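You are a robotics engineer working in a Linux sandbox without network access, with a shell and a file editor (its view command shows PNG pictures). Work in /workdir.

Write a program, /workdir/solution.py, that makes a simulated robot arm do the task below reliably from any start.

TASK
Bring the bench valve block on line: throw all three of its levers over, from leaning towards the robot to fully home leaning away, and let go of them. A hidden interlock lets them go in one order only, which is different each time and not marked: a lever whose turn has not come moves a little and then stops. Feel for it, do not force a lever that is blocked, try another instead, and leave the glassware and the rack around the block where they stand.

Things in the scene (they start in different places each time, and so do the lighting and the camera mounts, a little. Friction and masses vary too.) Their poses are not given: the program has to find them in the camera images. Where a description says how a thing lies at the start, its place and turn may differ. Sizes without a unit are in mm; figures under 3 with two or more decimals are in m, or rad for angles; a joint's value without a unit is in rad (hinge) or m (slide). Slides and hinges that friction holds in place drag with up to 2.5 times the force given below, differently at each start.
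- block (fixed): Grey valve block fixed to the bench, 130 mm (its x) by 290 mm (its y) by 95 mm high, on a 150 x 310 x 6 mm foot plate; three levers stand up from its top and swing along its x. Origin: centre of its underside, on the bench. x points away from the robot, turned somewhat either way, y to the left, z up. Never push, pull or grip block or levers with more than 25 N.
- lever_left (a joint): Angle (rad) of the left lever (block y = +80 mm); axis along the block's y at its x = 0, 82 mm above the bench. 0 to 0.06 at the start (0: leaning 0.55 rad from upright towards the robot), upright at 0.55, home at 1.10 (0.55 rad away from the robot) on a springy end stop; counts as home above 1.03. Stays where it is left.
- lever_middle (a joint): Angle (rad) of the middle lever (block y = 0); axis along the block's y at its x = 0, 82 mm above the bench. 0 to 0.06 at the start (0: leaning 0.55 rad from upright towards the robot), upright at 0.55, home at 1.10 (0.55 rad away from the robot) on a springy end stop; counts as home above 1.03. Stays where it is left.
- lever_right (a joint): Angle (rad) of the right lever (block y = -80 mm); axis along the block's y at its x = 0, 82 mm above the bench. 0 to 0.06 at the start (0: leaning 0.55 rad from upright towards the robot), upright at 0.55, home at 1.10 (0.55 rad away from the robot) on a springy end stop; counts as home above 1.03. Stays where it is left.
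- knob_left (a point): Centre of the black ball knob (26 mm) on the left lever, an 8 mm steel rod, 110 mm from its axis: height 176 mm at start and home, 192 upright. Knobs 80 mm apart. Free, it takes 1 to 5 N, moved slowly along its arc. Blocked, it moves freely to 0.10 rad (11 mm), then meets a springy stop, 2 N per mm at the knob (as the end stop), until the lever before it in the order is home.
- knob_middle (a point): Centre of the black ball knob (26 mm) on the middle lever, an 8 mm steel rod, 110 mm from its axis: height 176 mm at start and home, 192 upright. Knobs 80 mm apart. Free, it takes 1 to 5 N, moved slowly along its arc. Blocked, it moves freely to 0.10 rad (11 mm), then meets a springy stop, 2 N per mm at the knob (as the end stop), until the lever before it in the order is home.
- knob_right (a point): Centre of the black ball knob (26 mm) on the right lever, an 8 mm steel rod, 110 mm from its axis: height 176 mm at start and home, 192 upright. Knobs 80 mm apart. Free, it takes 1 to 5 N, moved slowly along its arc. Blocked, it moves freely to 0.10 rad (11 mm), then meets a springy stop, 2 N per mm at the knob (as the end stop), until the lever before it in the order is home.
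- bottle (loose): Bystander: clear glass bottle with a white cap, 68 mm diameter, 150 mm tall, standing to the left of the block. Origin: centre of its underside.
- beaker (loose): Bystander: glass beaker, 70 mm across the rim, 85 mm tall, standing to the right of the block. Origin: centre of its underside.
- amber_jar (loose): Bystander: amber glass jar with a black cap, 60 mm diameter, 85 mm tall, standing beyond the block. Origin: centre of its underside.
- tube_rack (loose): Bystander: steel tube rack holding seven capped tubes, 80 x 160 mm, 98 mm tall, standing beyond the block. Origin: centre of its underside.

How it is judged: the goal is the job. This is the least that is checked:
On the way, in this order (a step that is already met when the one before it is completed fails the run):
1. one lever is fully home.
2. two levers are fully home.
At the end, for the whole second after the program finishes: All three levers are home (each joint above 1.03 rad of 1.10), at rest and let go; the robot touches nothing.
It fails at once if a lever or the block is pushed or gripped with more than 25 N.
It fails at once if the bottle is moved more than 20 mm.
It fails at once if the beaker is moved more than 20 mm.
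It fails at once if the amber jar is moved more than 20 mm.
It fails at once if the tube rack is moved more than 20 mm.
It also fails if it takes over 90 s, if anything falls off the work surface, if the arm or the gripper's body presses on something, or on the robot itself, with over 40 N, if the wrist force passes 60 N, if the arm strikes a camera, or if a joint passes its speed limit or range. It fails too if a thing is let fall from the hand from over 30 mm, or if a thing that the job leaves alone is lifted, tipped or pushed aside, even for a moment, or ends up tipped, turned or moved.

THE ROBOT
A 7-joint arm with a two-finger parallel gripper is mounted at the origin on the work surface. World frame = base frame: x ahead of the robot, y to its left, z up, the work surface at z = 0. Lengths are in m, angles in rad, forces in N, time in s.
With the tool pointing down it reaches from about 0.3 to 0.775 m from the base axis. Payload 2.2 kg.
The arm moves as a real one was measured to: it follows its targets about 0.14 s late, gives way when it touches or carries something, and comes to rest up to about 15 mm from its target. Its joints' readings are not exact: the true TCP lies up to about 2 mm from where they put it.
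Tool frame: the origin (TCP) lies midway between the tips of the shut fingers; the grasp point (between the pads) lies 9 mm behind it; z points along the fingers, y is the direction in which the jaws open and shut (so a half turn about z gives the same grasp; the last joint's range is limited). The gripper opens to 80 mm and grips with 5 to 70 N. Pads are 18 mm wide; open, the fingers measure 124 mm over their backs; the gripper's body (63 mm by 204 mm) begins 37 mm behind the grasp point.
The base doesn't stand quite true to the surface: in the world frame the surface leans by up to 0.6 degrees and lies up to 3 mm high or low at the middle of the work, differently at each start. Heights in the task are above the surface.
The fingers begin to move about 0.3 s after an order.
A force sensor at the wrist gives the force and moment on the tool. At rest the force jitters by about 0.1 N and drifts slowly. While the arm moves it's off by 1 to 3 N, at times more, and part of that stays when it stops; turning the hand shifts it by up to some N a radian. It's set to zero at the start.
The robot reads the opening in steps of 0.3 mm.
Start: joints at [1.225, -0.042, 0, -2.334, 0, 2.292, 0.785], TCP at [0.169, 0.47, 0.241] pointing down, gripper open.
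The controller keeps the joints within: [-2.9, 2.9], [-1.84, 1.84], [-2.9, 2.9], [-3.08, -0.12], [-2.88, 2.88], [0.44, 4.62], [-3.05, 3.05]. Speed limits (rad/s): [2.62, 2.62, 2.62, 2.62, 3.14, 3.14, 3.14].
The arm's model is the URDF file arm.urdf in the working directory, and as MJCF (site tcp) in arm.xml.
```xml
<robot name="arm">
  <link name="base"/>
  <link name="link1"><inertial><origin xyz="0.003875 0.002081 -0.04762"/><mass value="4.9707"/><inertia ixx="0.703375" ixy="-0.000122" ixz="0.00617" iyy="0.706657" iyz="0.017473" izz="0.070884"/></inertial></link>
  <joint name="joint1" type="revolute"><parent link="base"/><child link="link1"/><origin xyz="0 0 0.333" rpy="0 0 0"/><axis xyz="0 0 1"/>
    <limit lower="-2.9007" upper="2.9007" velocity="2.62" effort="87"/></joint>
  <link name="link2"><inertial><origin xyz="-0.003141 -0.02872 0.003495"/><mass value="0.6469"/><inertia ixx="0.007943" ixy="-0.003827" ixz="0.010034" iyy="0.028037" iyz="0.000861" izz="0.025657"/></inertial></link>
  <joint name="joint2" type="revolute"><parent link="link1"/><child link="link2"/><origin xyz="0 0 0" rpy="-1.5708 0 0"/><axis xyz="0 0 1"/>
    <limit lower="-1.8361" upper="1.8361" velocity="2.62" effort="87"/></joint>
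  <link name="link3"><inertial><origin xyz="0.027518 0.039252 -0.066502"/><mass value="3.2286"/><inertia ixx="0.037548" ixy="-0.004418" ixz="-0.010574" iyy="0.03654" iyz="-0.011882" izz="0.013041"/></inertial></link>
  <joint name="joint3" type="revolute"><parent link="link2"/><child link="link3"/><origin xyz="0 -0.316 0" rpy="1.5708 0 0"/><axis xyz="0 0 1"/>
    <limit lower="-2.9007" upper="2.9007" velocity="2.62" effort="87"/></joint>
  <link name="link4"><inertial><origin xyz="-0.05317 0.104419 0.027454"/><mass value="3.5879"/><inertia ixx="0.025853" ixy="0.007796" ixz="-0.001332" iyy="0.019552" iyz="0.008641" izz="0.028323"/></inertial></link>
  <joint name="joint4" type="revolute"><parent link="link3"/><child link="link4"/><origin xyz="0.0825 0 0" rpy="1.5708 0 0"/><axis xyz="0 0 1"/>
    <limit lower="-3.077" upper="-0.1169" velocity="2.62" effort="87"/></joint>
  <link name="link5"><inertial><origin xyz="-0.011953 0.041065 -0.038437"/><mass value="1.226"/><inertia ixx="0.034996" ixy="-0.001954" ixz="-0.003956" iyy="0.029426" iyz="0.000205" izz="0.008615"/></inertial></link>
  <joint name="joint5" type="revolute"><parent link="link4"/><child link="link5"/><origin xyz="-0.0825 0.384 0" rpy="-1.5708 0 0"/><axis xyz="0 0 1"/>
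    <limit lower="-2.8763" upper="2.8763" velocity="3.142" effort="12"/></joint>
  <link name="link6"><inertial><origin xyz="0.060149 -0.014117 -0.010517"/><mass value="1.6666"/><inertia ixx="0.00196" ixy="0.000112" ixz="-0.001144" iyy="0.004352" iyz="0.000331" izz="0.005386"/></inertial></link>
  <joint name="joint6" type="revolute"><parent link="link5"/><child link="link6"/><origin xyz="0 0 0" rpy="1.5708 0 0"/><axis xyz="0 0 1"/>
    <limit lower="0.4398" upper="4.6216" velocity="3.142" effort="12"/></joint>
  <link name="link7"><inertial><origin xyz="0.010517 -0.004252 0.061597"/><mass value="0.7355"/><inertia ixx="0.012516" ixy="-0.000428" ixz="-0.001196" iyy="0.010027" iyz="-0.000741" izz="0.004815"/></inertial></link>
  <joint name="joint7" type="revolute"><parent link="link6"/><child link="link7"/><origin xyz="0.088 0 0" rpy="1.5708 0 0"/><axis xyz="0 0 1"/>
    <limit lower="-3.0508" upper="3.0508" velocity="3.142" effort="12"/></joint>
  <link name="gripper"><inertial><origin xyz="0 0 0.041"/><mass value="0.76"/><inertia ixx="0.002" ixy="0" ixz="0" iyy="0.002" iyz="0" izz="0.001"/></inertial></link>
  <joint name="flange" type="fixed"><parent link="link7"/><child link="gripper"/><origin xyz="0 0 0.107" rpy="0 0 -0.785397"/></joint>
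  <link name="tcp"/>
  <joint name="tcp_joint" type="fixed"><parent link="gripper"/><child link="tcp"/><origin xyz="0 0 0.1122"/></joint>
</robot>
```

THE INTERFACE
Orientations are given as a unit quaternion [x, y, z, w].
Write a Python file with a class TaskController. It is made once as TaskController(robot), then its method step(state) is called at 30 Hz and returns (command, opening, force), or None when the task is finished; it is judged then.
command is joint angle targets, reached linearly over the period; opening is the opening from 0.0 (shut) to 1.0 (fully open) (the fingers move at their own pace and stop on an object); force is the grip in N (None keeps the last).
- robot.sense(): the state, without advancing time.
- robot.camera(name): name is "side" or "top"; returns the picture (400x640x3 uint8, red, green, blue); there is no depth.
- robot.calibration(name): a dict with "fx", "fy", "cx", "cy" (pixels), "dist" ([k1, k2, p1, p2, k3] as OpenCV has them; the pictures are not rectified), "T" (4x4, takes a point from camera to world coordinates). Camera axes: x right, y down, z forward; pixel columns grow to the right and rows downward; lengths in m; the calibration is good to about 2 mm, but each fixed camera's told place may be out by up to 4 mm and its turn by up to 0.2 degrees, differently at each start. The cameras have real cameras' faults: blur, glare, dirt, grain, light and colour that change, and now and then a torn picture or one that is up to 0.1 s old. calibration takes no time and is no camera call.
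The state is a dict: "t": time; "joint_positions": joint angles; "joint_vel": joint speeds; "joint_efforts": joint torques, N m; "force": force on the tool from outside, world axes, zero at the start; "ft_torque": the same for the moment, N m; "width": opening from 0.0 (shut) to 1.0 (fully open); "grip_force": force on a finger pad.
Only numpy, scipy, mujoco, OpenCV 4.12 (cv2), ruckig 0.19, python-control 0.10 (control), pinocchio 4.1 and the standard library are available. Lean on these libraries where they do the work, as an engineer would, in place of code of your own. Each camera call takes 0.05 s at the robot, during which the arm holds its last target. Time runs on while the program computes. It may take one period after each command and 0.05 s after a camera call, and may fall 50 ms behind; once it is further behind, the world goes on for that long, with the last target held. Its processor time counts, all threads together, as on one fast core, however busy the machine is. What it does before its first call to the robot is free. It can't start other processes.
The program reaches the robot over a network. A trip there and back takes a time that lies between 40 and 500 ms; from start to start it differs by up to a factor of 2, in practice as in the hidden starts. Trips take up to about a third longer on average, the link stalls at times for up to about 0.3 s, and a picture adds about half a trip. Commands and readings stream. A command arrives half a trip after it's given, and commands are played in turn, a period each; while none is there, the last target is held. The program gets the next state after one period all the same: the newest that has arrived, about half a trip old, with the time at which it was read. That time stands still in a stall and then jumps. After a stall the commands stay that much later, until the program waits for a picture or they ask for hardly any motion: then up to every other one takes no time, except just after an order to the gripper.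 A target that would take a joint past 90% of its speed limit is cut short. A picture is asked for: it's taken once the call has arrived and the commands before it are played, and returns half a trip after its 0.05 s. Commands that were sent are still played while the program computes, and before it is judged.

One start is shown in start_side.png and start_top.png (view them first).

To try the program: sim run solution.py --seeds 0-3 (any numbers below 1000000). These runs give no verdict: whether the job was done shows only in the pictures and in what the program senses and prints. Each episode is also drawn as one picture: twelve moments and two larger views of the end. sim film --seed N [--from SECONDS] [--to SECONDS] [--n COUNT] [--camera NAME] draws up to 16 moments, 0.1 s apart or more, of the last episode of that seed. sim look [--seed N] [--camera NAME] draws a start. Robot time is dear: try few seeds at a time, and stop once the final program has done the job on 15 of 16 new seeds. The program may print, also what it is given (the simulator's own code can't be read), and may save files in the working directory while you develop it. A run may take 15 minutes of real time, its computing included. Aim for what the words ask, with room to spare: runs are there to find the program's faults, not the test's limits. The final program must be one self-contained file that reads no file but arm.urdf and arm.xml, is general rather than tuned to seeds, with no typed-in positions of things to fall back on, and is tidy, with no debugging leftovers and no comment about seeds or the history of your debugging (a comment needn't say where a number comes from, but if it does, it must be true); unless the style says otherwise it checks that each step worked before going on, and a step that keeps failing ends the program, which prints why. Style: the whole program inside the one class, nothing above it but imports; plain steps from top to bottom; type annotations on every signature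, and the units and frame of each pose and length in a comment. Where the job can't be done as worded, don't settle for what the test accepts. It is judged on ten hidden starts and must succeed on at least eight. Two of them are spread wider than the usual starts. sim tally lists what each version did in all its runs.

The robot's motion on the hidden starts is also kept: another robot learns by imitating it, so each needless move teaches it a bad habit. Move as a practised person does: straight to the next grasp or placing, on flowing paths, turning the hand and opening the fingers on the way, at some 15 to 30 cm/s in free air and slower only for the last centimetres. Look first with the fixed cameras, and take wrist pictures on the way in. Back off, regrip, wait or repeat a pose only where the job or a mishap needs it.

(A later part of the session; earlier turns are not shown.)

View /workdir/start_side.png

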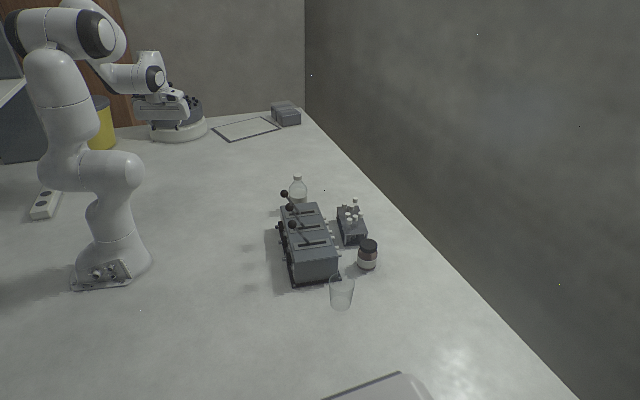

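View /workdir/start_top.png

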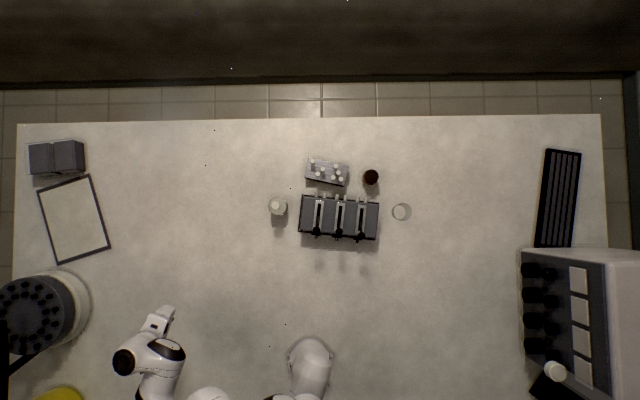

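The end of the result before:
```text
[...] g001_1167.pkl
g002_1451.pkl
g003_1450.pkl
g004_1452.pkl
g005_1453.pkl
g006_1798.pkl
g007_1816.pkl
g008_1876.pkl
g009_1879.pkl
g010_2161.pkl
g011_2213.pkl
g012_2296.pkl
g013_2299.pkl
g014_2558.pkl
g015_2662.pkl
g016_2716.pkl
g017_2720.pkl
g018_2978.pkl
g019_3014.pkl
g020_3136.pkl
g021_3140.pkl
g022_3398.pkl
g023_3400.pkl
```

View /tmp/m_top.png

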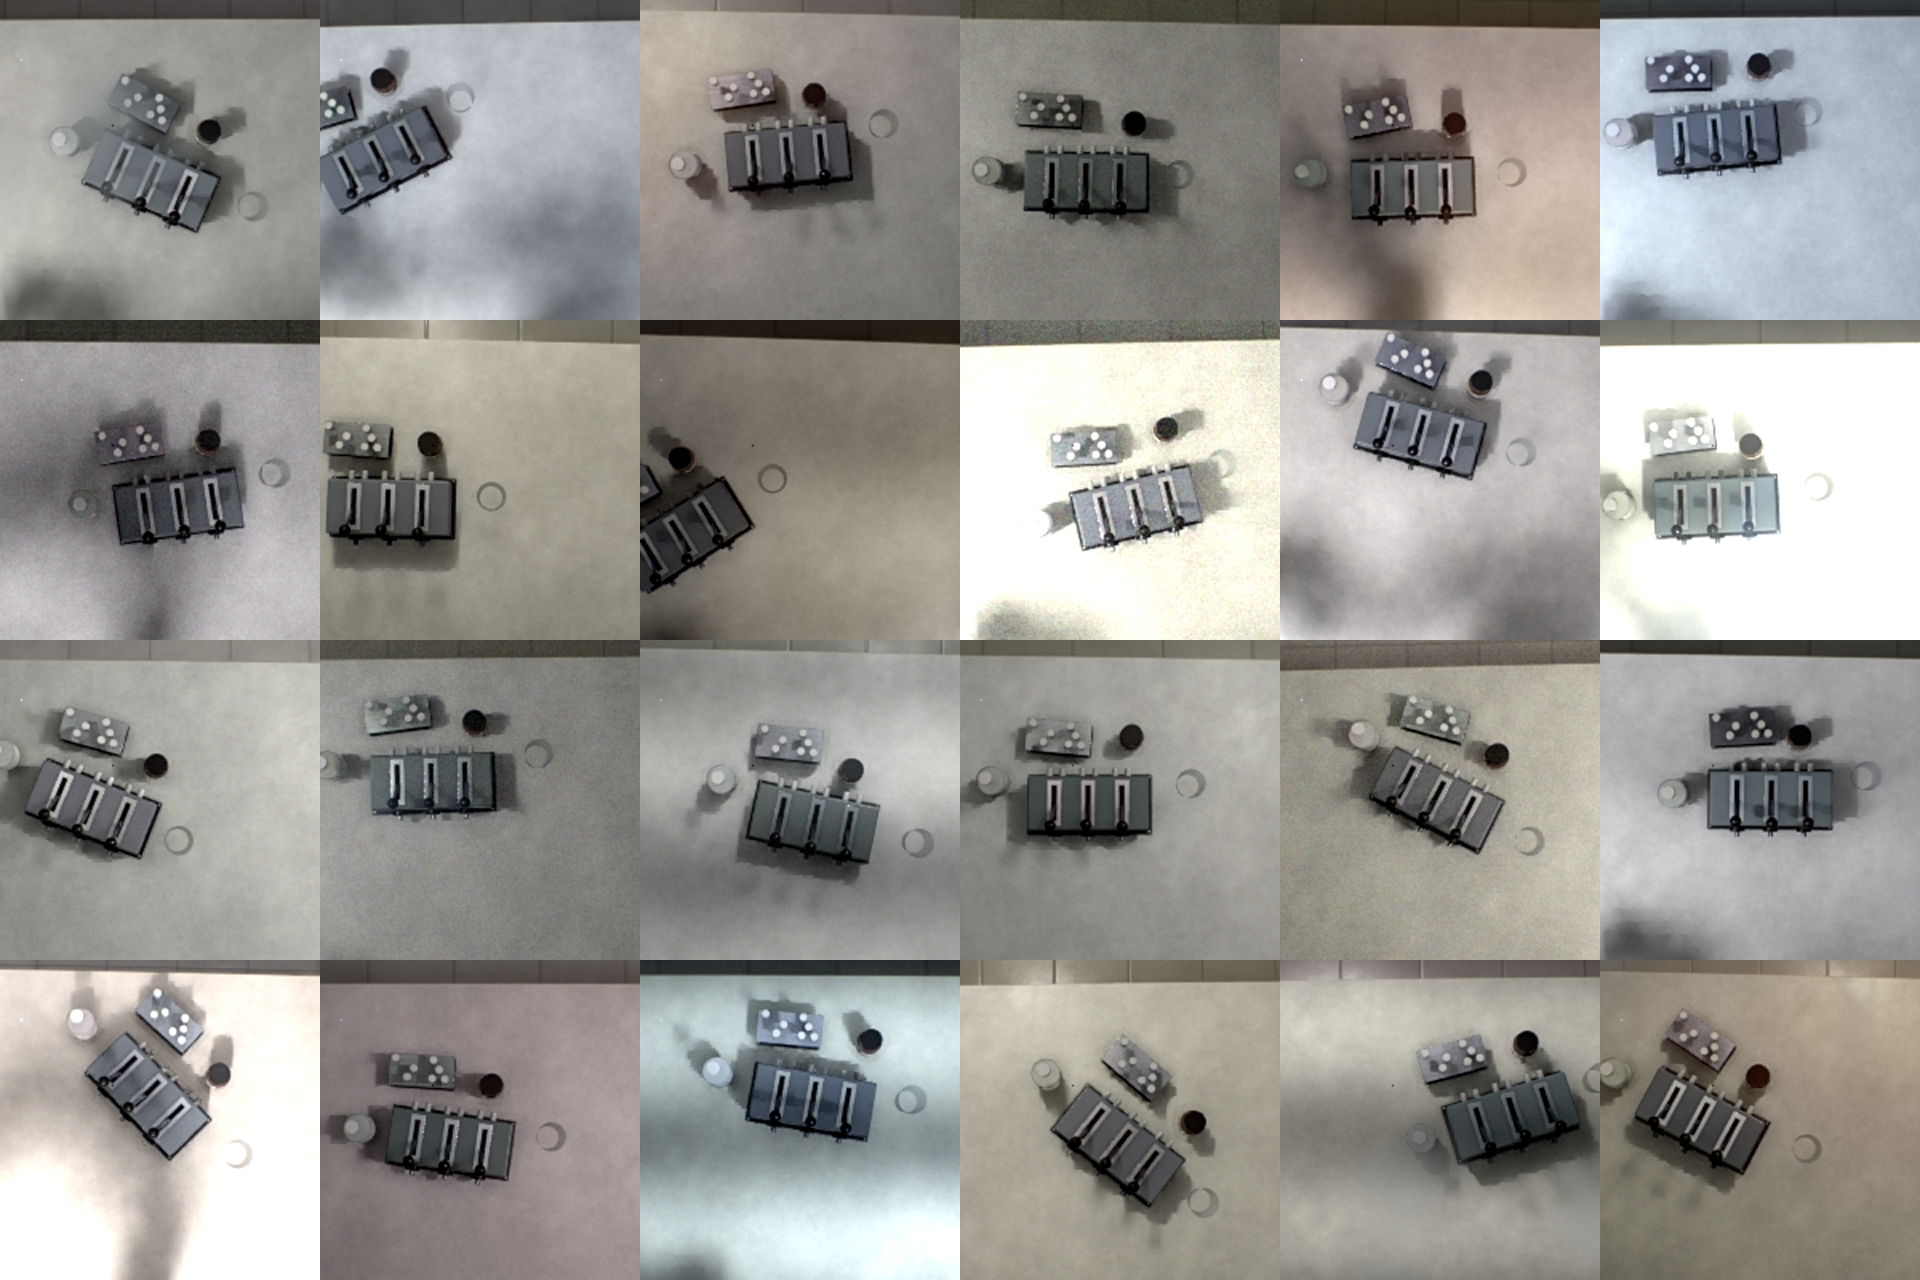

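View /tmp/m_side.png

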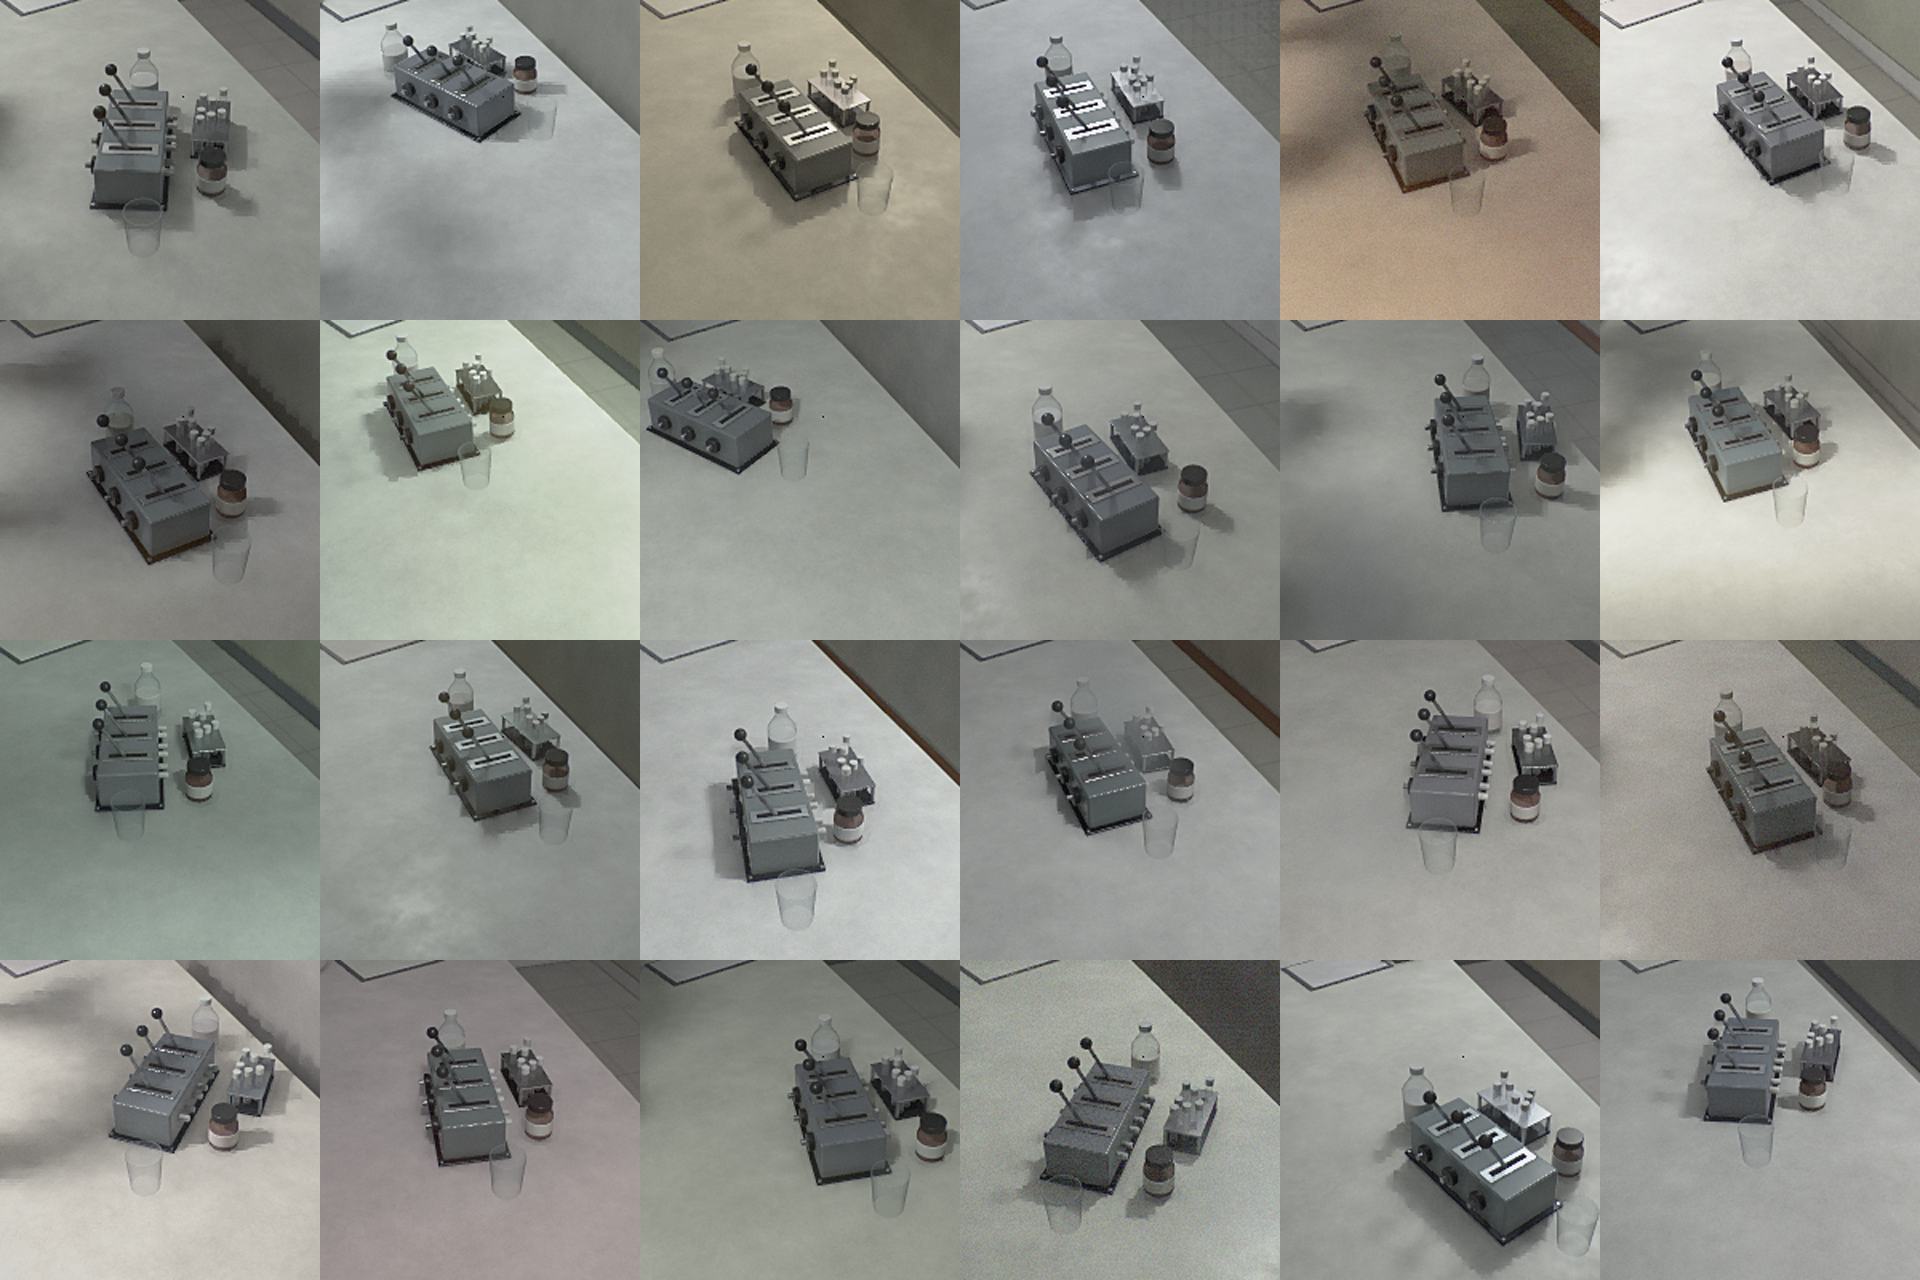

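```bash
cd /workdir; cat > dev/coarse.py <<'E'
import pickle,glob,cv2,numpy as np,time
def proj(c,P):
    T=np.linalg.inv(c['T']);K=np.array([[c['fx'],0,c['cx']],[0,c['fy'],c['cy']],[0,0,1]])
    p=P.reshape(-1,3)@T[:3,:3].T+T[:3,3]; x=p[:,0]/p[:,2];y=p[:,1]/p[:,2];r=x*x+y*y;k1,k2,p1,p2,k3=c['dist']
    f=1+r*(k1+r*(k2+r*k3))
    return np.stack([c['fx']*(x*f+2*p1*x*y+p2*(r+2*x*x))+c['cx'],c['fy']*(y*f+p1*(r+2*y*y)+2*p2*x*y)+c['cy']],-1).reshape(P.shape[:-1]+(2,)).astype(np.float32)
def rect(img,c,pose,xs,ys,z):
    X,Y=np.meshgrid(xs,ys,indexing='ij');cs,sn=np.cos(pose[2]),np.sin(pose[2])
    P=np.stack([pose[0]+cs*X-sn*Y,pose[1]+sn*X+cs*Y,0*X+z],-1)
    return cv2.remap(img,proj(c,P),None,cv2.INTER_CUBIC)
def tmpl(X,Y):
    t=np.where((abs(X)<.07)&(abs(Y)<.15),.45,1.)
    for y in(-.08,0,.08):
        t[(abs(X)<.055)&(abs(Y-y)<.016)]=.75
        t[(abs(X)<.045)&(abs(Y-y)<.006)]=.1
        t[np.hypot(X+.06,Y-y)<.014]=.05
    return t
if __name__=='__main__':
  fs=sorted(glob.glob('/workdir/data/g*.pkl'));acc=[];out=[]
  from scipy.optimize import minimize
  for f in fs:
    d=pickle.load(open(f,'rb'));g=cv2.cvtColor(d['top'],cv2.COLOR_RGB2GRAY).astype(np.float32);c=d['top_cal']
    xs=np.arange(.1,1,.004);ys=np.arange(-.6,.6,.004);R=rect(g,c,(0,0,0),xs,ys,.095)
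    u=np.arange(-45,46)*.004;U,V=np.meshgrid(u,u,indexing='ij');best=(0,)
    for a in np.arange(-1.1,1.1,.06):
        X=np.cos(a)*U+np.sin(a)*V;Y=-np.sin(a)*U+np.cos(a)*V
        t=cv2.GaussianBlur(tmpl(X,Y).astype(np.float32),(0,0),.8);m=((abs(X)<.085)&(abs(Y)<.165)).astype(np.float32)
        s=cv2.matchTemplate(R,t,cv2.TM_CCOEFF_NORMED,mask=m);s[~np.isfinite(s)]=0
        i,j=np.unravel_index(s.argmax(),s.shape)
        if s[i,j]>best[0]:best=(s[i,j],xs[i+45],ys[j+45],a)
    x1=np.arange(-.04,.06,.001);y1=np.arange(-.12,.1201,.001);t=cv2.GaussianBlur(tmpl(*np.meshgrid(x1,y1,indexing='ij')),(0,0),2)
    r=minimize(lambda p:-np.corrcoef(rect(g,c,p,x1,y1,.095).ravel(),t.ravel())[0,1],best[1:],method='Nelder-Mead',options=dict(initial_simplex=np.array(best[1:])+np.vstack([np.zeros(3),np.diag([.003,.003,.03])])))
    print(np.round(best,3),r.x.round(4),round(r.fun,2));out.append(r.x)
    a=rect(g,c,r.x,np.arange(-200,201)*.0005,np.arange(-360,361)*.0005,.095);acc.append(a/a.mean())
  m=np.mean(acc,0);cv2.imwrite('/tmp/mean.png',cv2.resize((m*130).clip(0,255),None,fx=2,fy=2));np.save('/tmp/poses.npy',out)
  print((m[200:260,280:441:2].mean(0)*100).astype(int));print((m[::4,356:365].mean(1)*100).astype(int));print((m[::4,382:388].mean(1)*100).astype(int));print((m[::4,430:450].mean(1)*100).astype(int))
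E
python dev/coarse.py
```

View /tmp/mean.png

```text
[0.45 0.28 0.16 0.1 ] [ 0.2778  0.1578 -0.0933] -0.08
[ 0.5    0.412 -0.26   0.1  ] [ 0.4251 -0.2598  0.136 ] -0.08
[ 0.457  0.532 -0.052  0.1  ] [ 0.587  -0.0219  0.1352] -0.21
[ 0.532  0.536  0.024 -0.02 ] [ 0.5387  0.0245 -0.0038] -0.81
[0.419 0.508 0.032 0.04 ] [0.5301 0.0343 0.0368] -0.82
[0.593 0.628 0.052 0.1  ] [0.6341 0.0528 0.0737] -0.89
[ 0.487  0.532 -0.1    0.16 ] [ 0.5323 -0.1016  0.1538] -0.89
[ 0.466  0.448  0.16  -0.02 ] [0.5264 0.1586 0.0288] -0.25
[0.469 0.444 0.208 0.58 ] [0.4461 0.2118 0.58  ] -0.89
[ 0.586  0.528 -0.088  0.22 ] [ 0.5306 -0.0852  0.2048] -0.86
[ 0.571  0.668 -0.004 -0.26 ] [ 0.6794 -0.0052 -0.2447] -0.92
[0.522 0.524 0.076 0.04 ] [0.5257 0.0756 0.0324] -0.8
[ 0.438  0.56   0.176 -0.38 ] [ 0.576   0.171  -0.3758] -0.2
[0.473 0.628 0.076 0.04 ] [0.6357 0.0757 0.0115] -0.85
[ 0.561  0.464 -0.076 -0.2  ] [ 0.5139 -0.087  -0.188 ] -0.75
[0.552 0.56  0.044 0.04 ] [0.5663 0.0454 0.0091] -0.91
[ 0.522  0.596 -0.024 -0.5  ] [ 0.6024 -0.0248 -0.4979] -0.89
[ 0.509  0.576 -0.052  0.04 ] [ 0.5787 -0.0523  0.0085] -0.88
[ 0.524  0.608  0.016 -0.74 ] [ 0.6281  0.0012 -0.779 ] -0.81
[ 0.569  0.544  0.016 -0.14 ] [ 0.5451  0.0167 -0.1441] -0.92
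[ 0.599  0.612 -0.092 -0.2  ] [ 0.6224 -0.0943 -0.1752] -0.86
[ 0.569  0.54  -0.052 -0.68 ] [ 0.5441 -0.0532 -0.6818] -0.89
[ 0.515  0.552 -0.224  0.46 ] [ 0.5948 -0.204   0.2857] -0.79
[ 0.5   0.52  0.12 -0.44] [ 0.5713  0.0978 -0.4696] -0.93
[ 92  90  89  88  88  88  89  89  89  89  89  89  89  88  88  87  85  84
  83  83  84  89  96 106 115 123 128 131 132 132 128 119 104  85  64  45
  32  24  20  19  19  20  23  32  46  66  90 112 129 139 144 146 144 141
 134 122 108  93  81  74  70  70  72  73  74  76  78  80  84  88  92  95
  97  97  98  98  97  96  94  92  90]
[127 126 125 122 115 104  91  81  77  73  64  45  26  19  21  22  24  28
  34  39  39  37  35  33  32  31  34  38  42  40  34  32  35  37  38  39
  40  39  40  41  41  42  43  43  41  40  39  37  31  24  20  20  20  19
  19  20  20  20  20  20  21  20  21  21  20  20  20  21  19  19  26  58
 105 135 142 144 141 127 107  94  89  84  74  61  62  80  99 109 116 119
 122 124 126 129 132 133 135 135 137 139 140]
[127 125 122 117 113 110 108 106 104  99  91  71  47  27  19  17  21  28
  37  45  50  50  49  50  55  59  66  73  82  94 105 112 117 119 119 120
 120 122 124 127 129 131 132 133 133 134 133 135 137 139 140 140 140 139
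 139 140 141 142 143 144 145 146 146 147 146 147 147 148 149 151 151 151
 151 150 149 149 145 133 114  98  88  84  88 100 110 113 114 115 117 117
 118 116 116 117 119 121 122 122 122 121 121]
[121 118 114 111 108 105 103 100  98  96  92  84  71  54  38  26  23  31
  48  64  74  76  76  74  74  74  76  77  79  80  80  80  80  79  79  81
  82  83  84  85  85  86  87  88  88  88  89  88  88  88  88  89  90  90
  90  90  90  90  91  91  92  93  93  94  95  95  95  96  96  96  97  98
  97  97  97  97  97  98  99  99  95  87  73  59  58  70  87  99 105 105
 104 105 107 111 113 115 117 117 115 113 113]
[ WARN:0@9.556] global loadsave.cpp:1063 imwrite_ Unsupported depth image for selected encoder is fallbacked to CV_8U.
```

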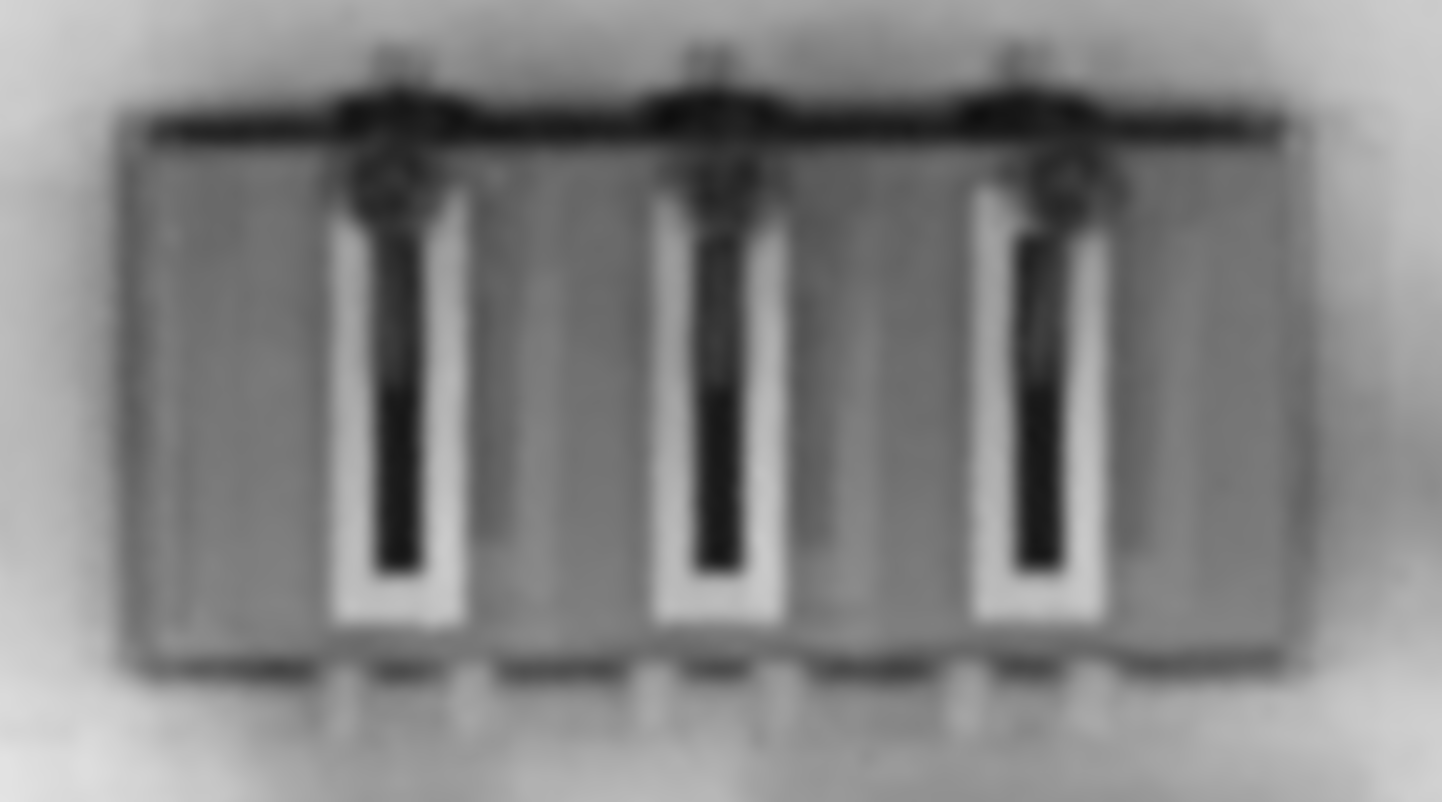

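```bash
cd /workdir; cat > dev/vis.py <<'E'
import cv2
import numpy as np
from scipy.optimize import least_squares
class V:
    LANES=(0.08,0.0,-0.08)
    AXIS_Z=0.082; ARM=0.110; LEAN=0.55; KNOB_R=0.013; TOP_Z=0.095
    @staticmethod
    def project(cal, points):
        T = cal["T"]
        p = (points - T[:3, 3]) @ T[:3, :3]
        x, y = p[..., 0] / p[..., 2], p[..., 1] / p[..., 2]
        k1, k2, p1, p2, k3 = cal["dist"]
        r2 = x * x + y * y
        radial = 1 + r2 * (k1 + r2 * (k2 + r2 * k3))
        u = x * radial + 2 * p1 * x * y + p2 * (r2 + 2 * x * x)
        v = y * radial + 2 * p2 * x * y + p1 * (r2 + 2 * y * y)
        return np.stack([cal["fx"] * u + cal["cx"], cal["fy"] * v + cal["cy"]], -1)
    @staticmethod
    def to_world(pose, points):
        c, s = np.cos(pose[2]), np.sin(pose[2])
        return np.asarray(points) @ np.array([[c, s, 0], [-s, c, 0], [0, 0, 1]]) + [pose[0], pose[1], 0]
    @staticmethod
    def detail(image, fine, coarse):
        return cv2.GaussianBlur(image, (0, 0), fine) - cv2.GaussianBlur(image, (0, 0), coarse)
    def search(self, grey, cal):
        cell=0.005
        x,y=np.meshgrid(np.arange(-17,18)*cell,np.arange(-33,34)*cell,indexing='ij')
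        fx,fy=np.meshgrid(np.arange(-87,88)*cell/5,np.arange(-167,168)*cell/5,indexing='ij')
        across=np.min([abs(fy-l) for l in self.LANES],0)
        t=np.ones(fx.shape,np.float32)
        t[(abs(fx)<.072)&(abs(fy)<.150)]=.3
        t[(abs(fx)<.065)&(abs(fy)<.145)]=.5
        t[(abs(fx)<.055)&(across<.017)]=.85
        t[(abs(fx)<.043)&(across<.006)]=.15
        t[np.hypot(fx+.058,across)<.014]=.15
        t=self.detail(np.log(cv2.resize(t,(67,35),interpolation=cv2.INTER_AREA)),.7,3)
        n=100; g=np.arange(-n,n+1)*cell; X,Y=np.meshgrid(g,g,indexing='ij')
        centre=np.array([.55,0])
        P=np.stack([X+centre[0],Y+centre[1],0*X+self.TOP_Z],-1)
        plan=self.detail(cv2.remap(grey,self.project(cal,P).astype(np.float32),None,cv2.INTER_LINEAR,borderMode=cv2.BORDER_REPLICATE),.7,3)
        best=(-1,None)
        for yaw in np.arange(-1.4,1.41,.07):
            M=cv2.getRotationMatrix2D((n,n),-np.degrees(yaw),1)
            s=cv2.matchTemplate(cv2.warpAffine(plan,M,plan.shape,borderMode=cv2.BORDER_REFLECT),t,cv2.TM_CCOEFF_NORMED)
            _,sc,_,(j,i)=cv2.minMaxLoc(s)
            if sc>best[0]:
                best=(sc,np.array([*self.to_world((*centre,yaw),[(i+17-n)*cell,(j+33-n)*cell,0])[:2],yaw]))
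        return best
    def knob(self,lane,angle):
        return np.array([self.ARM*np.sin(angle-self.LEAN),lane,self.AXIS_Z+self.ARM*np.cos(angle-self.LEAN)])
    def draw(self,cal,pose,corner,size,angles):
        over=4
        labels=np.zeros((size[1]*over,size[0]*over),np.uint8)
        def px(p): return np.round(((self.project(cal,self.to_world(pose,p))-corner+.5)*over-.5)*16).astype(np.int32)
        def flat(hx,hy,y,z): return np.array([[-hx,y-hy,z],[hx,y-hy,z],[hx,y+hy,z],[-hx,y+hy,z]])
        def fill(p,l): cv2.fillConvexPoly(labels,cv2.convexHull(px(p)),l,shift=4)
        fill(np.vstack([flat(.075,.155,0,0),flat(.075,.155,0,.006)]),1)
        lo,hi=flat(.065,.145,0,.006),flat(.065,.145,0,self.TOP_Z)
        for k in range(4):
            e=[k,(k+1)%4]; face=np.vstack([lo[e],hi[e]])
            w=self.to_world(pose,face); nrm=np.cross(w[1]-w[0],[0,0,1])
            if nrm@(cal['T'][:3,3]-w[0])>0: fill(face,2+k%2)
        fill(hi,4)
        for l in self.LANES:
            fill(flat(.055,.017,l,.096),5); fill(flat(.043,.006,l,.097),6)
        for l,a in zip(self.LANES,angles):
            k=self.knob(l,a); root=np.array([0,l,self.AXIS_Z]); root=root+(k-root)*.16
            sc=over*cal['fx']/((self.to_world(pose,k)-cal['T'][:3,3])@cal['T'][:3,2])
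            cv2.line(labels,px(root),px(k),7,max(1,round(.007*sc)),shift=4)
            cv2.circle(labels,px(k),round(self.KNOB_R*sc*16),8,-1,shift=4)
        return [cv2.resize((labels==l).astype(np.float32),size,interpolation=cv2.INTER_AREA) for l in range(1,9)]
    def fit(self,grey,cal,pose,free):
        box=np.array([[x,y,z] for x in(-.085,.085) for y in(-.165,.165) for z in(0,.2)])
        uv=self.project(cal,self.to_world(pose,box))
        corner=np.maximum(uv.min(0).astype(int)-4,0); far=np.minimum(uv.max(0).astype(int)+5,grey.shape[::-1]); size=tuple(int(v) for v in far-corner)
        seen=self.detail(grey[corner[1]:far[1],corner[0]:far[0]],.7,3)
        ang=[.03]*3
        pose=pose.copy()
        for it in range(5):
            cov=self.draw(cal,pose,corner,size,ang)
            m=cv2.dilate((sum(cov)>.1).astype(np.uint8),np.ones((3,3)))>0
            A=np.stack([self.detail(c,.9,3)[m] for c in cov],1)
            sh=np.linalg.lstsq(A,seen[m],rcond=1e-3)[0]
            model=A@sh; res=seen[m]-model
            def render(p): return self.detail(np.tensordot(sh,self.draw(cal,p,corner,size,ang),1),.9,3)[m]
            steps=np.diag([.002,.002,.02])[free]
            J=np.stack([(render(pose+s)-render(pose-s))/2 for s in steps],1)
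            w=1/np.sqrt(1+(res/(1.5*res.std()))**2)
            d=np.linalg.lstsq(J*w[:,None],res*w,rcond=None)[0]
            pose+=d@steps
            if abs(d).max()<.1:break
        self.dbg=(corner,far,np.tensordot(sh,cov,1),it)
        return pose,np.corrcoef(model,seen[m])[0,1]
if __name__=='__main__':
    import pickle,glob,time
    cv2.setNumThreads(1)
    v=V();tiles=[];D=[]
    for f in sorted(glob.glob('/workdir/data/g*.pkl')):
        d=pickle.load(open(f,'rb'));G={n:np.log(cv2.cvtColor(d[n],cv2.COLOR_RGB2GRAY).astype(np.float32)+20) for n in('top','side')}
        t0=time.process_time();sc,p0=v.search(G['top'],d['top_cal']);t1=time.process_time()
        row=[];p=p0;R=[]
        for n in('top','side'):
            p,q=v.fit(G[n],d[n+'_cal'],p,[0,1,2]);c,fa,mod,it=v.dbg;R+=[(p,q,it)]
            im=G[n][c[1]:fa[1],c[0]:fa[0]]
            for a in(im-np.median(im),mod): row.append(cv2.resize((np.exp(a)*150).clip(0,255).astype(np.uint8),(240,240),interpolation=cv2.INTER_CUBIC))
        tiles.append(np.hstack(row));D.append(R[1][0]-R[0][0])
        print(f[-13:-4],round(sc,2),p0.round(3),R[0][0].round(4),round(R[0][1],2),R[0][2],(D[-1]*1000).round(1),round(R[1][1],2),R[1][2],round(t1-t0,2),round(time.process_time()-t1,2))
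    print(np.mean(D,0)*1000,np.std(D,0)*1000)
    cv2.imwrite('/tmp/fit.png',np.vstack([np.hstack(tiles[i:i+2]) for i in range(0,10,2)]))
E
OMP_NUM_THREADS=1 python dev/vis.py
```

View /tmp/fit.png

```text
g000_1166 0.57 [ 0.545 -0.036 -0.42 ] [ 0.546  -0.0335 -0.4119] 0.8 2 [-3.9 -2.5 -1.5] 0.78 2 0.03 0.07
g001_1167 0.48 [0.617 0.205 0.42 ] [0.6177 0.2054 0.4504] 0.59 4 [ -5.  -11.3  20.5] 0.38 4 0.03 0.11
g002_1451 0.68 [ 0.575 -0.001  0.14 ] [5.788e-01 2.000e-04 1.223e-01] 0.9 4 [ 0.3 -7.4 -9.7] 0.76 4 0.03 0.11
g003_1450 0.69 [0.535 0.025 0.   ] [ 0.5391  0.0238 -0.005 ] 0.91 4 [ 1.7  0.5 -6.9] 0.83 2 0.03 0.08
g004_1452 0.65 [0.528 0.034 0.07 ] [0.5302 0.034  0.0409] 0.9 3 [ 0.4 -3.9 -2.4] 0.74 4 0.03 0.09
g005_1453 0.65 [0.627 0.05  0.07 ] [0.6309 0.0518 0.0821] 0.88 4 [ 4.6  2.9 -5.4] 0.7 4 0.03 0.1
g006_1798 0.71 [ 0.534 -0.103  0.14 ] [ 0.5328 -0.1022  0.1548] 0.88 2 [ 7.   7.2 -4.6] 0.69 4 0.03 0.1
g007_1816 0.52 [0.515 0.18  0.   ] [0.5197 0.1812 0.008 ] 0.9 4 [ -2.6   5.2 -12. ] 0.77 4 0.03 0.1
g008_1876 0.5 [0.442 0.21  0.56 ] [0.4464 0.2113 0.5822] 0.92 3 [1.7 0.6 2.3] 0.78 2 0.03 0.08
g009_1879 0.71 [ 0.532 -0.086  0.21 ] [ 0.5313 -0.0857  0.209 ] 0.85 2 [-8.  -1.  -0.3] 0.72 4 0.03 0.1
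g010_2161 0.59 [ 0.672 -0.005 -0.21 ] [ 0.6752 -0.0047 -0.2365] 0.88 4 [ 0.3  1.2 -3. ] 0.77 2 0.03 0.08
g011_2213 0.63 [0.525 0.075 0.   ] [0.5267 0.0755 0.0326] 0.88 3 [ 6.4 -0.3  1.6] 0.74 4 0.03 0.09
g012_2296 0.58 [ 0.567  0.113 -0.42 ] [ 0.5687  0.1127 -0.375 ] 0.88 4 [-3.7 -1.5  2. ] 0.69 4 0.03 0.1
g013_2299 0.66 [0.63  0.075 0.   ] [0.6352 0.0751 0.0161] 0.92 4 [-7.2 -5.9 -8.1] 0.78 3 0.03 0.09
g014_2558 0.65 [ 0.511 -0.089 -0.21 ] [ 0.5145 -0.0877 -0.1887] 0.85 4 [ 0.7 -5.2 -0.4] 0.78 4 0.03 0.1
g015_2662 0.73 [0.565 0.045 0.   ] [0.566  0.0452 0.0115] 0.92 2 [ 0.6 -1.5 -2.7] 0.64 2 0.03 0.06
g016_2716 0.64 [ 0.601 -0.021 -0.49 ] [ 0.6012 -0.0245 -0.4896] 0.92 4 [5.6 2.3 0.4] 0.71 3 0.03 0.1
g017_2720 0.64 [ 0.58  -0.055  0.   ] [ 0.5802 -0.053   0.0102] 0.88 2 [ 3.4 -5.2 -8.8] 0.75 4 0.03 0.08
g018_2978 0.61 [ 0.624  0.005 -0.77 ] [ 0.6281  0.001  -0.776 ] 0.89 3 [ 0.2  3.8 -1.7] 0.82 4 0.03 0.1
g019_3014 0.76 [ 0.542  0.016 -0.14 ] [ 0.5457  0.0163 -0.141 ] 0.89 3 [-3.2 -0.9 -1.6] 0.72 4 0.03 0.09
g020_3136 0.64 [ 0.617 -0.095 -0.14 ] [ 0.6203 -0.0943 -0.1738] 0.91 4 [ 2.1 -1.2  3.2] 0.68 4 0.03 0.1
g021_3140 0.73 [ 0.54  -0.051 -0.7  ] [ 0.5434 -0.0535 -0.6831] 0.9 4 [-4.8 -7.1  0.4] 0.75 4 0.03 0.11
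g022_3398 0.57 [ 0.594 -0.206  0.28 ] [ 0.5946 -0.2048  0.2852] 0.9 2 [ 0.3 -0.  -1.4] 0.81 1 0.03 0.06
g023_3400 0.67 [ 0.568  0.098 -0.49 ] [ 0.5716  0.0973 -0.4693] 0.9 4 [-6.8 -2.6  4.7] 0.74 4 0.03 0.1
[-0.41876503 -1.41151332 -1.47540085] [4.1757968  4.16424044 6.19901748]
```

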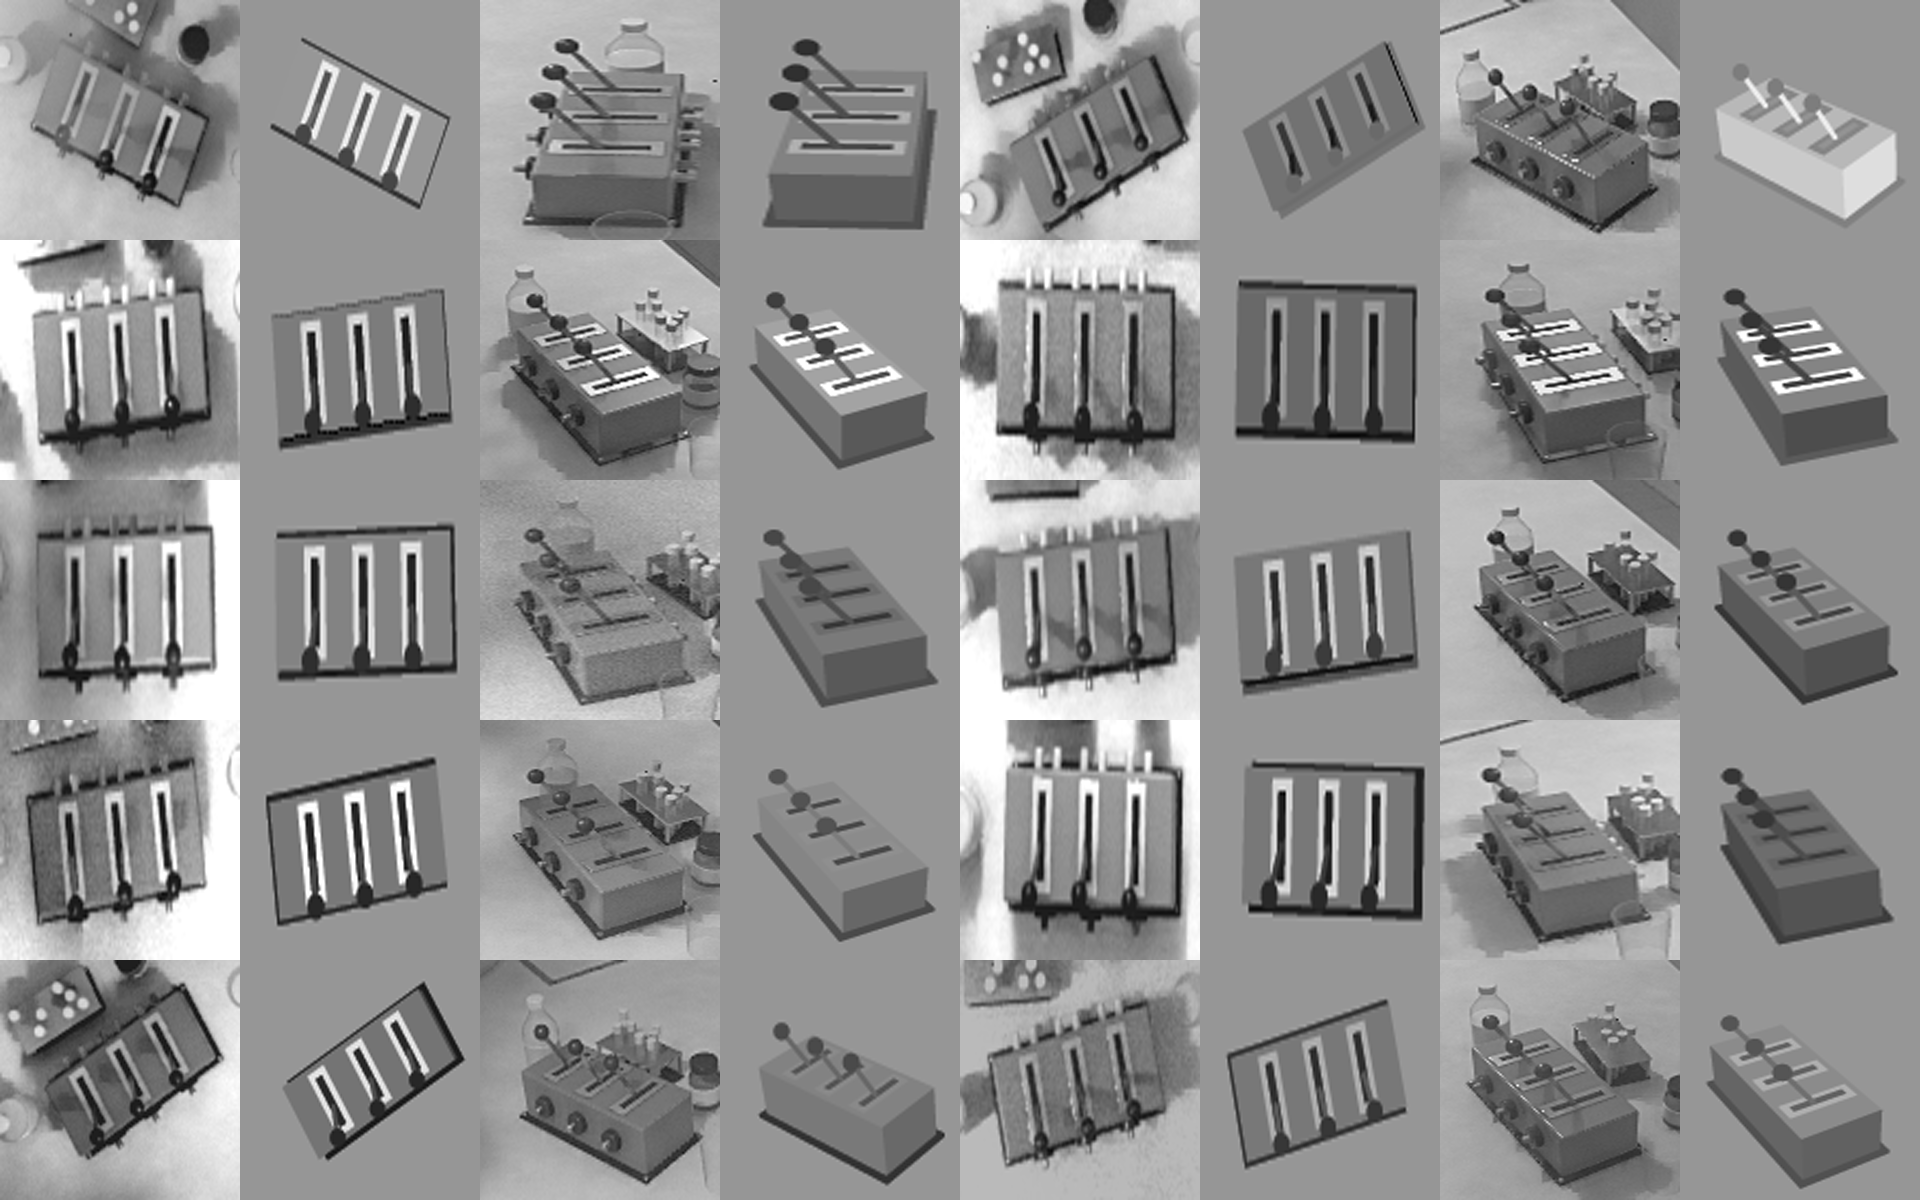

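```bash
cd /workdir; python - <<'E'
s=open('dev/vis.py').read()
s=s.replace("""        pose=pose.copy()
""","""        pose=pose.copy()
        nominal=np.log([.3,.45,.45,.55,.7,.25,.35,.2])
        patch=self.detail(np.tensordot(nominal,self.draw(cal,pose,corner,size,ang),1).astype(np.float32),.9,3)
        sc=cv2.matchTemplate(cv2.copyMakeBorder(seen,6,6,6,6,cv2.BORDER_CONSTANT),patch,cv2.TM_CCOEFF_NORMED)
        shift=np.array(cv2.minMaxLoc(sc)[3])-6
        at=self.project(cal,np.array([pose[0],pose[1],self.TOP_Z])+.001*np.array([[0,0,0],[1,0,0],[0,1,0]]))
        pose[:2]+=.001*np.linalg.solve((at[1:]-at[0]).T,shift)
""").replace("range(5)","range(8)")
open('dev/vis.py','w').write(s)
E
OMP_NUM_THREADS=1 python dev/vis.py
cat > dev/stress.py <<'E'
import sys;sys.path.insert(0,'dev')
from vis import *
import pickle,glob
v=V();rng=np.random.default_rng(0);bad=0;E=[];Q=[]
for f in sorted(glob.glob('/workdir/data/g*.pkl')):
    d=pickle.load(open(f,'rb'));g=cv2.cvtColor(d['top'],cv2.COLOR_RGB2GRAY).astype(np.float32);c=d['top_cal']
    L=lambda g:np.log(g.clip(0,255).astype(np.float32)+20)
    p,_=v.fit(L(g),c,v.search(L(g),c)[1],[0,1,2])
    for k in range(6):
        h=cv2.GaussianBlur(g,(0,0),rng.uniform(.3,1.3))*rng.uniform(.4,1.5)+rng.normal(0,rng.uniform(0,7),g.shape)+rng.uniform(0,40)
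        sc,p0=v.search(L(h),c);q,cc=v.fit(L(h),c,p0,[0,1,2]);E.append(abs(q-p));Q.append(cc)
        if E[-1][:2].max()>.002:print(f,sc,cc,q-p)
print(np.max(E,0),min(Q))
E
OMP_NUM_THREADS=1 python dev/stress.py
```

```text
g000_1166 0.57 [ 0.545 -0.036 -0.42 ] [ 0.5458 -0.0334 -0.4105] 0.8 2 [-3.8 -2.8 -4.2] 0.77 2 0.03 0.07
g001_1167 0.48 [0.617 0.205 0.42 ] [0.5978 0.1973 0.4561] 0.92 3 [ 7.  -7.2 -0.4] 0.72 5 0.03 0.11
g002_1451 0.68 [ 0.575 -0.001  0.14 ] [5.796e-01 2.000e-04 1.212e-01] 0.91 3 [-0.5 -7.5 -6.5] 0.75 2 0.03 0.08
g003_1450 0.69 [0.535 0.025 0.   ] [ 0.539   0.0238 -0.004 ] 0.9 1 [ 1.7  0.4 -8.1] 0.83 2 0.03 0.05
g004_1452 0.65 [0.528 0.034 0.07 ] [0.5303 0.034  0.042 ] 0.9 2 [ 0.1 -4.3 -1. ] 0.74 2 0.03 0.06
g005_1453 0.65 [0.627 0.05  0.07 ] [0.6344 0.0522 0.0816] 0.9 2 [ 1.2  2.4 -3.7] 0.69 3 0.03 0.08
g006_1798 0.71 [ 0.534 -0.103  0.14 ] [ 0.5326 -0.1022  0.1545] 0.88 2 [ 7.2  7.5 -3.9] 0.69 3 0.03 0.08
g007_1816 0.52 [0.515 0.18  0.   ] [0.5197 0.1811 0.0074] 0.9 2 [ -2.5   6.5 -11.7] 0.78 4 0.03 0.08
g008_1876 0.5 [0.442 0.21  0.56 ] [0.4463 0.2113 0.5826] 0.92 2 [ 2.2 -0.3  1.8] 0.79 4 0.03 0.09
g009_1879 0.71 [ 0.532 -0.086  0.21 ] [ 0.5313 -0.0857  0.209 ] 0.85 2 [-8.  -1.  -0.7] 0.72 2 0.03 0.07
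g010_2161 0.59 [ 0.672 -0.005 -0.21 ] [ 0.6795 -0.0057 -0.2358] 0.91 3 [-4.2  2.6 -4.1] 0.77 3 0.03 0.08
g011_2213 0.63 [0.525 0.075 0.   ] [0.5267 0.0755 0.0326] 0.88 3 [ 6.7 -1.   5.9] 0.74 3 0.03 0.08
g012_2296 0.58 [ 0.567  0.113 -0.42 ] [ 0.5687  0.1127 -0.375 ] 0.88 4 [-3.8 -1.6  2.3] 0.69 5 0.03 0.11
g013_2299 0.66 [0.63  0.075 0.   ] [0.6365 0.0751 0.0154] 0.92 3 [-8.6 -5.9 -7.6] 0.79 2 0.03 0.07
g014_2558 0.65 [ 0.511 -0.089 -0.21 ] [ 0.5145 -0.0877 -0.1884] 0.85 2 [ 0.6 -7.1 -1.6] 0.81 2 0.03 0.07
g015_2662 0.73 [0.565 0.045 0.   ] [0.566  0.0452 0.0115] 0.92 2 [ 0.7 -1.8 -2.2] 0.64 6 0.03 0.11
g016_2716 0.64 [ 0.601 -0.021 -0.49 ] [ 0.6017 -0.0247 -0.4885] 0.92 2 [5.3 3.  2. ] 0.71 3 0.03 0.08
g017_2720 0.64 [ 0.58  -0.055  0.   ] [ 0.5802 -0.0528  0.0098] 0.88 2 [ 3.3 -5.5 -7.4] 0.75 3 0.03 0.07
g018_2978 0.61 [ 0.624  0.005 -0.77 ] [ 0.6282  0.0009 -0.7744] 0.89 1 [ 0.7  4.7 -1.5] 0.82 4 0.03 0.08
g019_3014 0.76 [ 0.542  0.016 -0.14 ] [ 0.5459  0.0163 -0.1398] 0.89 0 [-5.  -6.9 -2.1] 0.76 4 0.03 0.06
g020_3136 0.64 [ 0.617 -0.095 -0.14 ] [ 0.6238 -0.0951 -0.1741] 0.92 3 [ 0.4 -0.1 -0.5] 0.69 1 0.03 0.06
g021_3140 0.73 [ 0.54  -0.051 -0.7  ] [ 0.5434 -0.0537 -0.684 ] 0.91 3 [-5.3 -8.2  0.1] 0.75 2 0.03 0.09
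g022_3398 0.57 [ 0.594 -0.206  0.28 ] [ 0.5946 -0.2048  0.2852] 0.9 2 [ 0.3 -0.  -1.4] 0.81 1 0.03 0.07
g023_3400 0.67 [ 0.568  0.098 -0.49 ] [ 0.5716  0.0973 -0.4692] 0.9 3 [-7.5 -4.4  0.4] 0.74 2 0.03 0.08
[-0.48646228 -1.61457101 -2.33753421] [4.52298359 4.42984668 3.84180466]
[0.00111833 0.00055537 0.0107314 ] 0.7968158696984952
```

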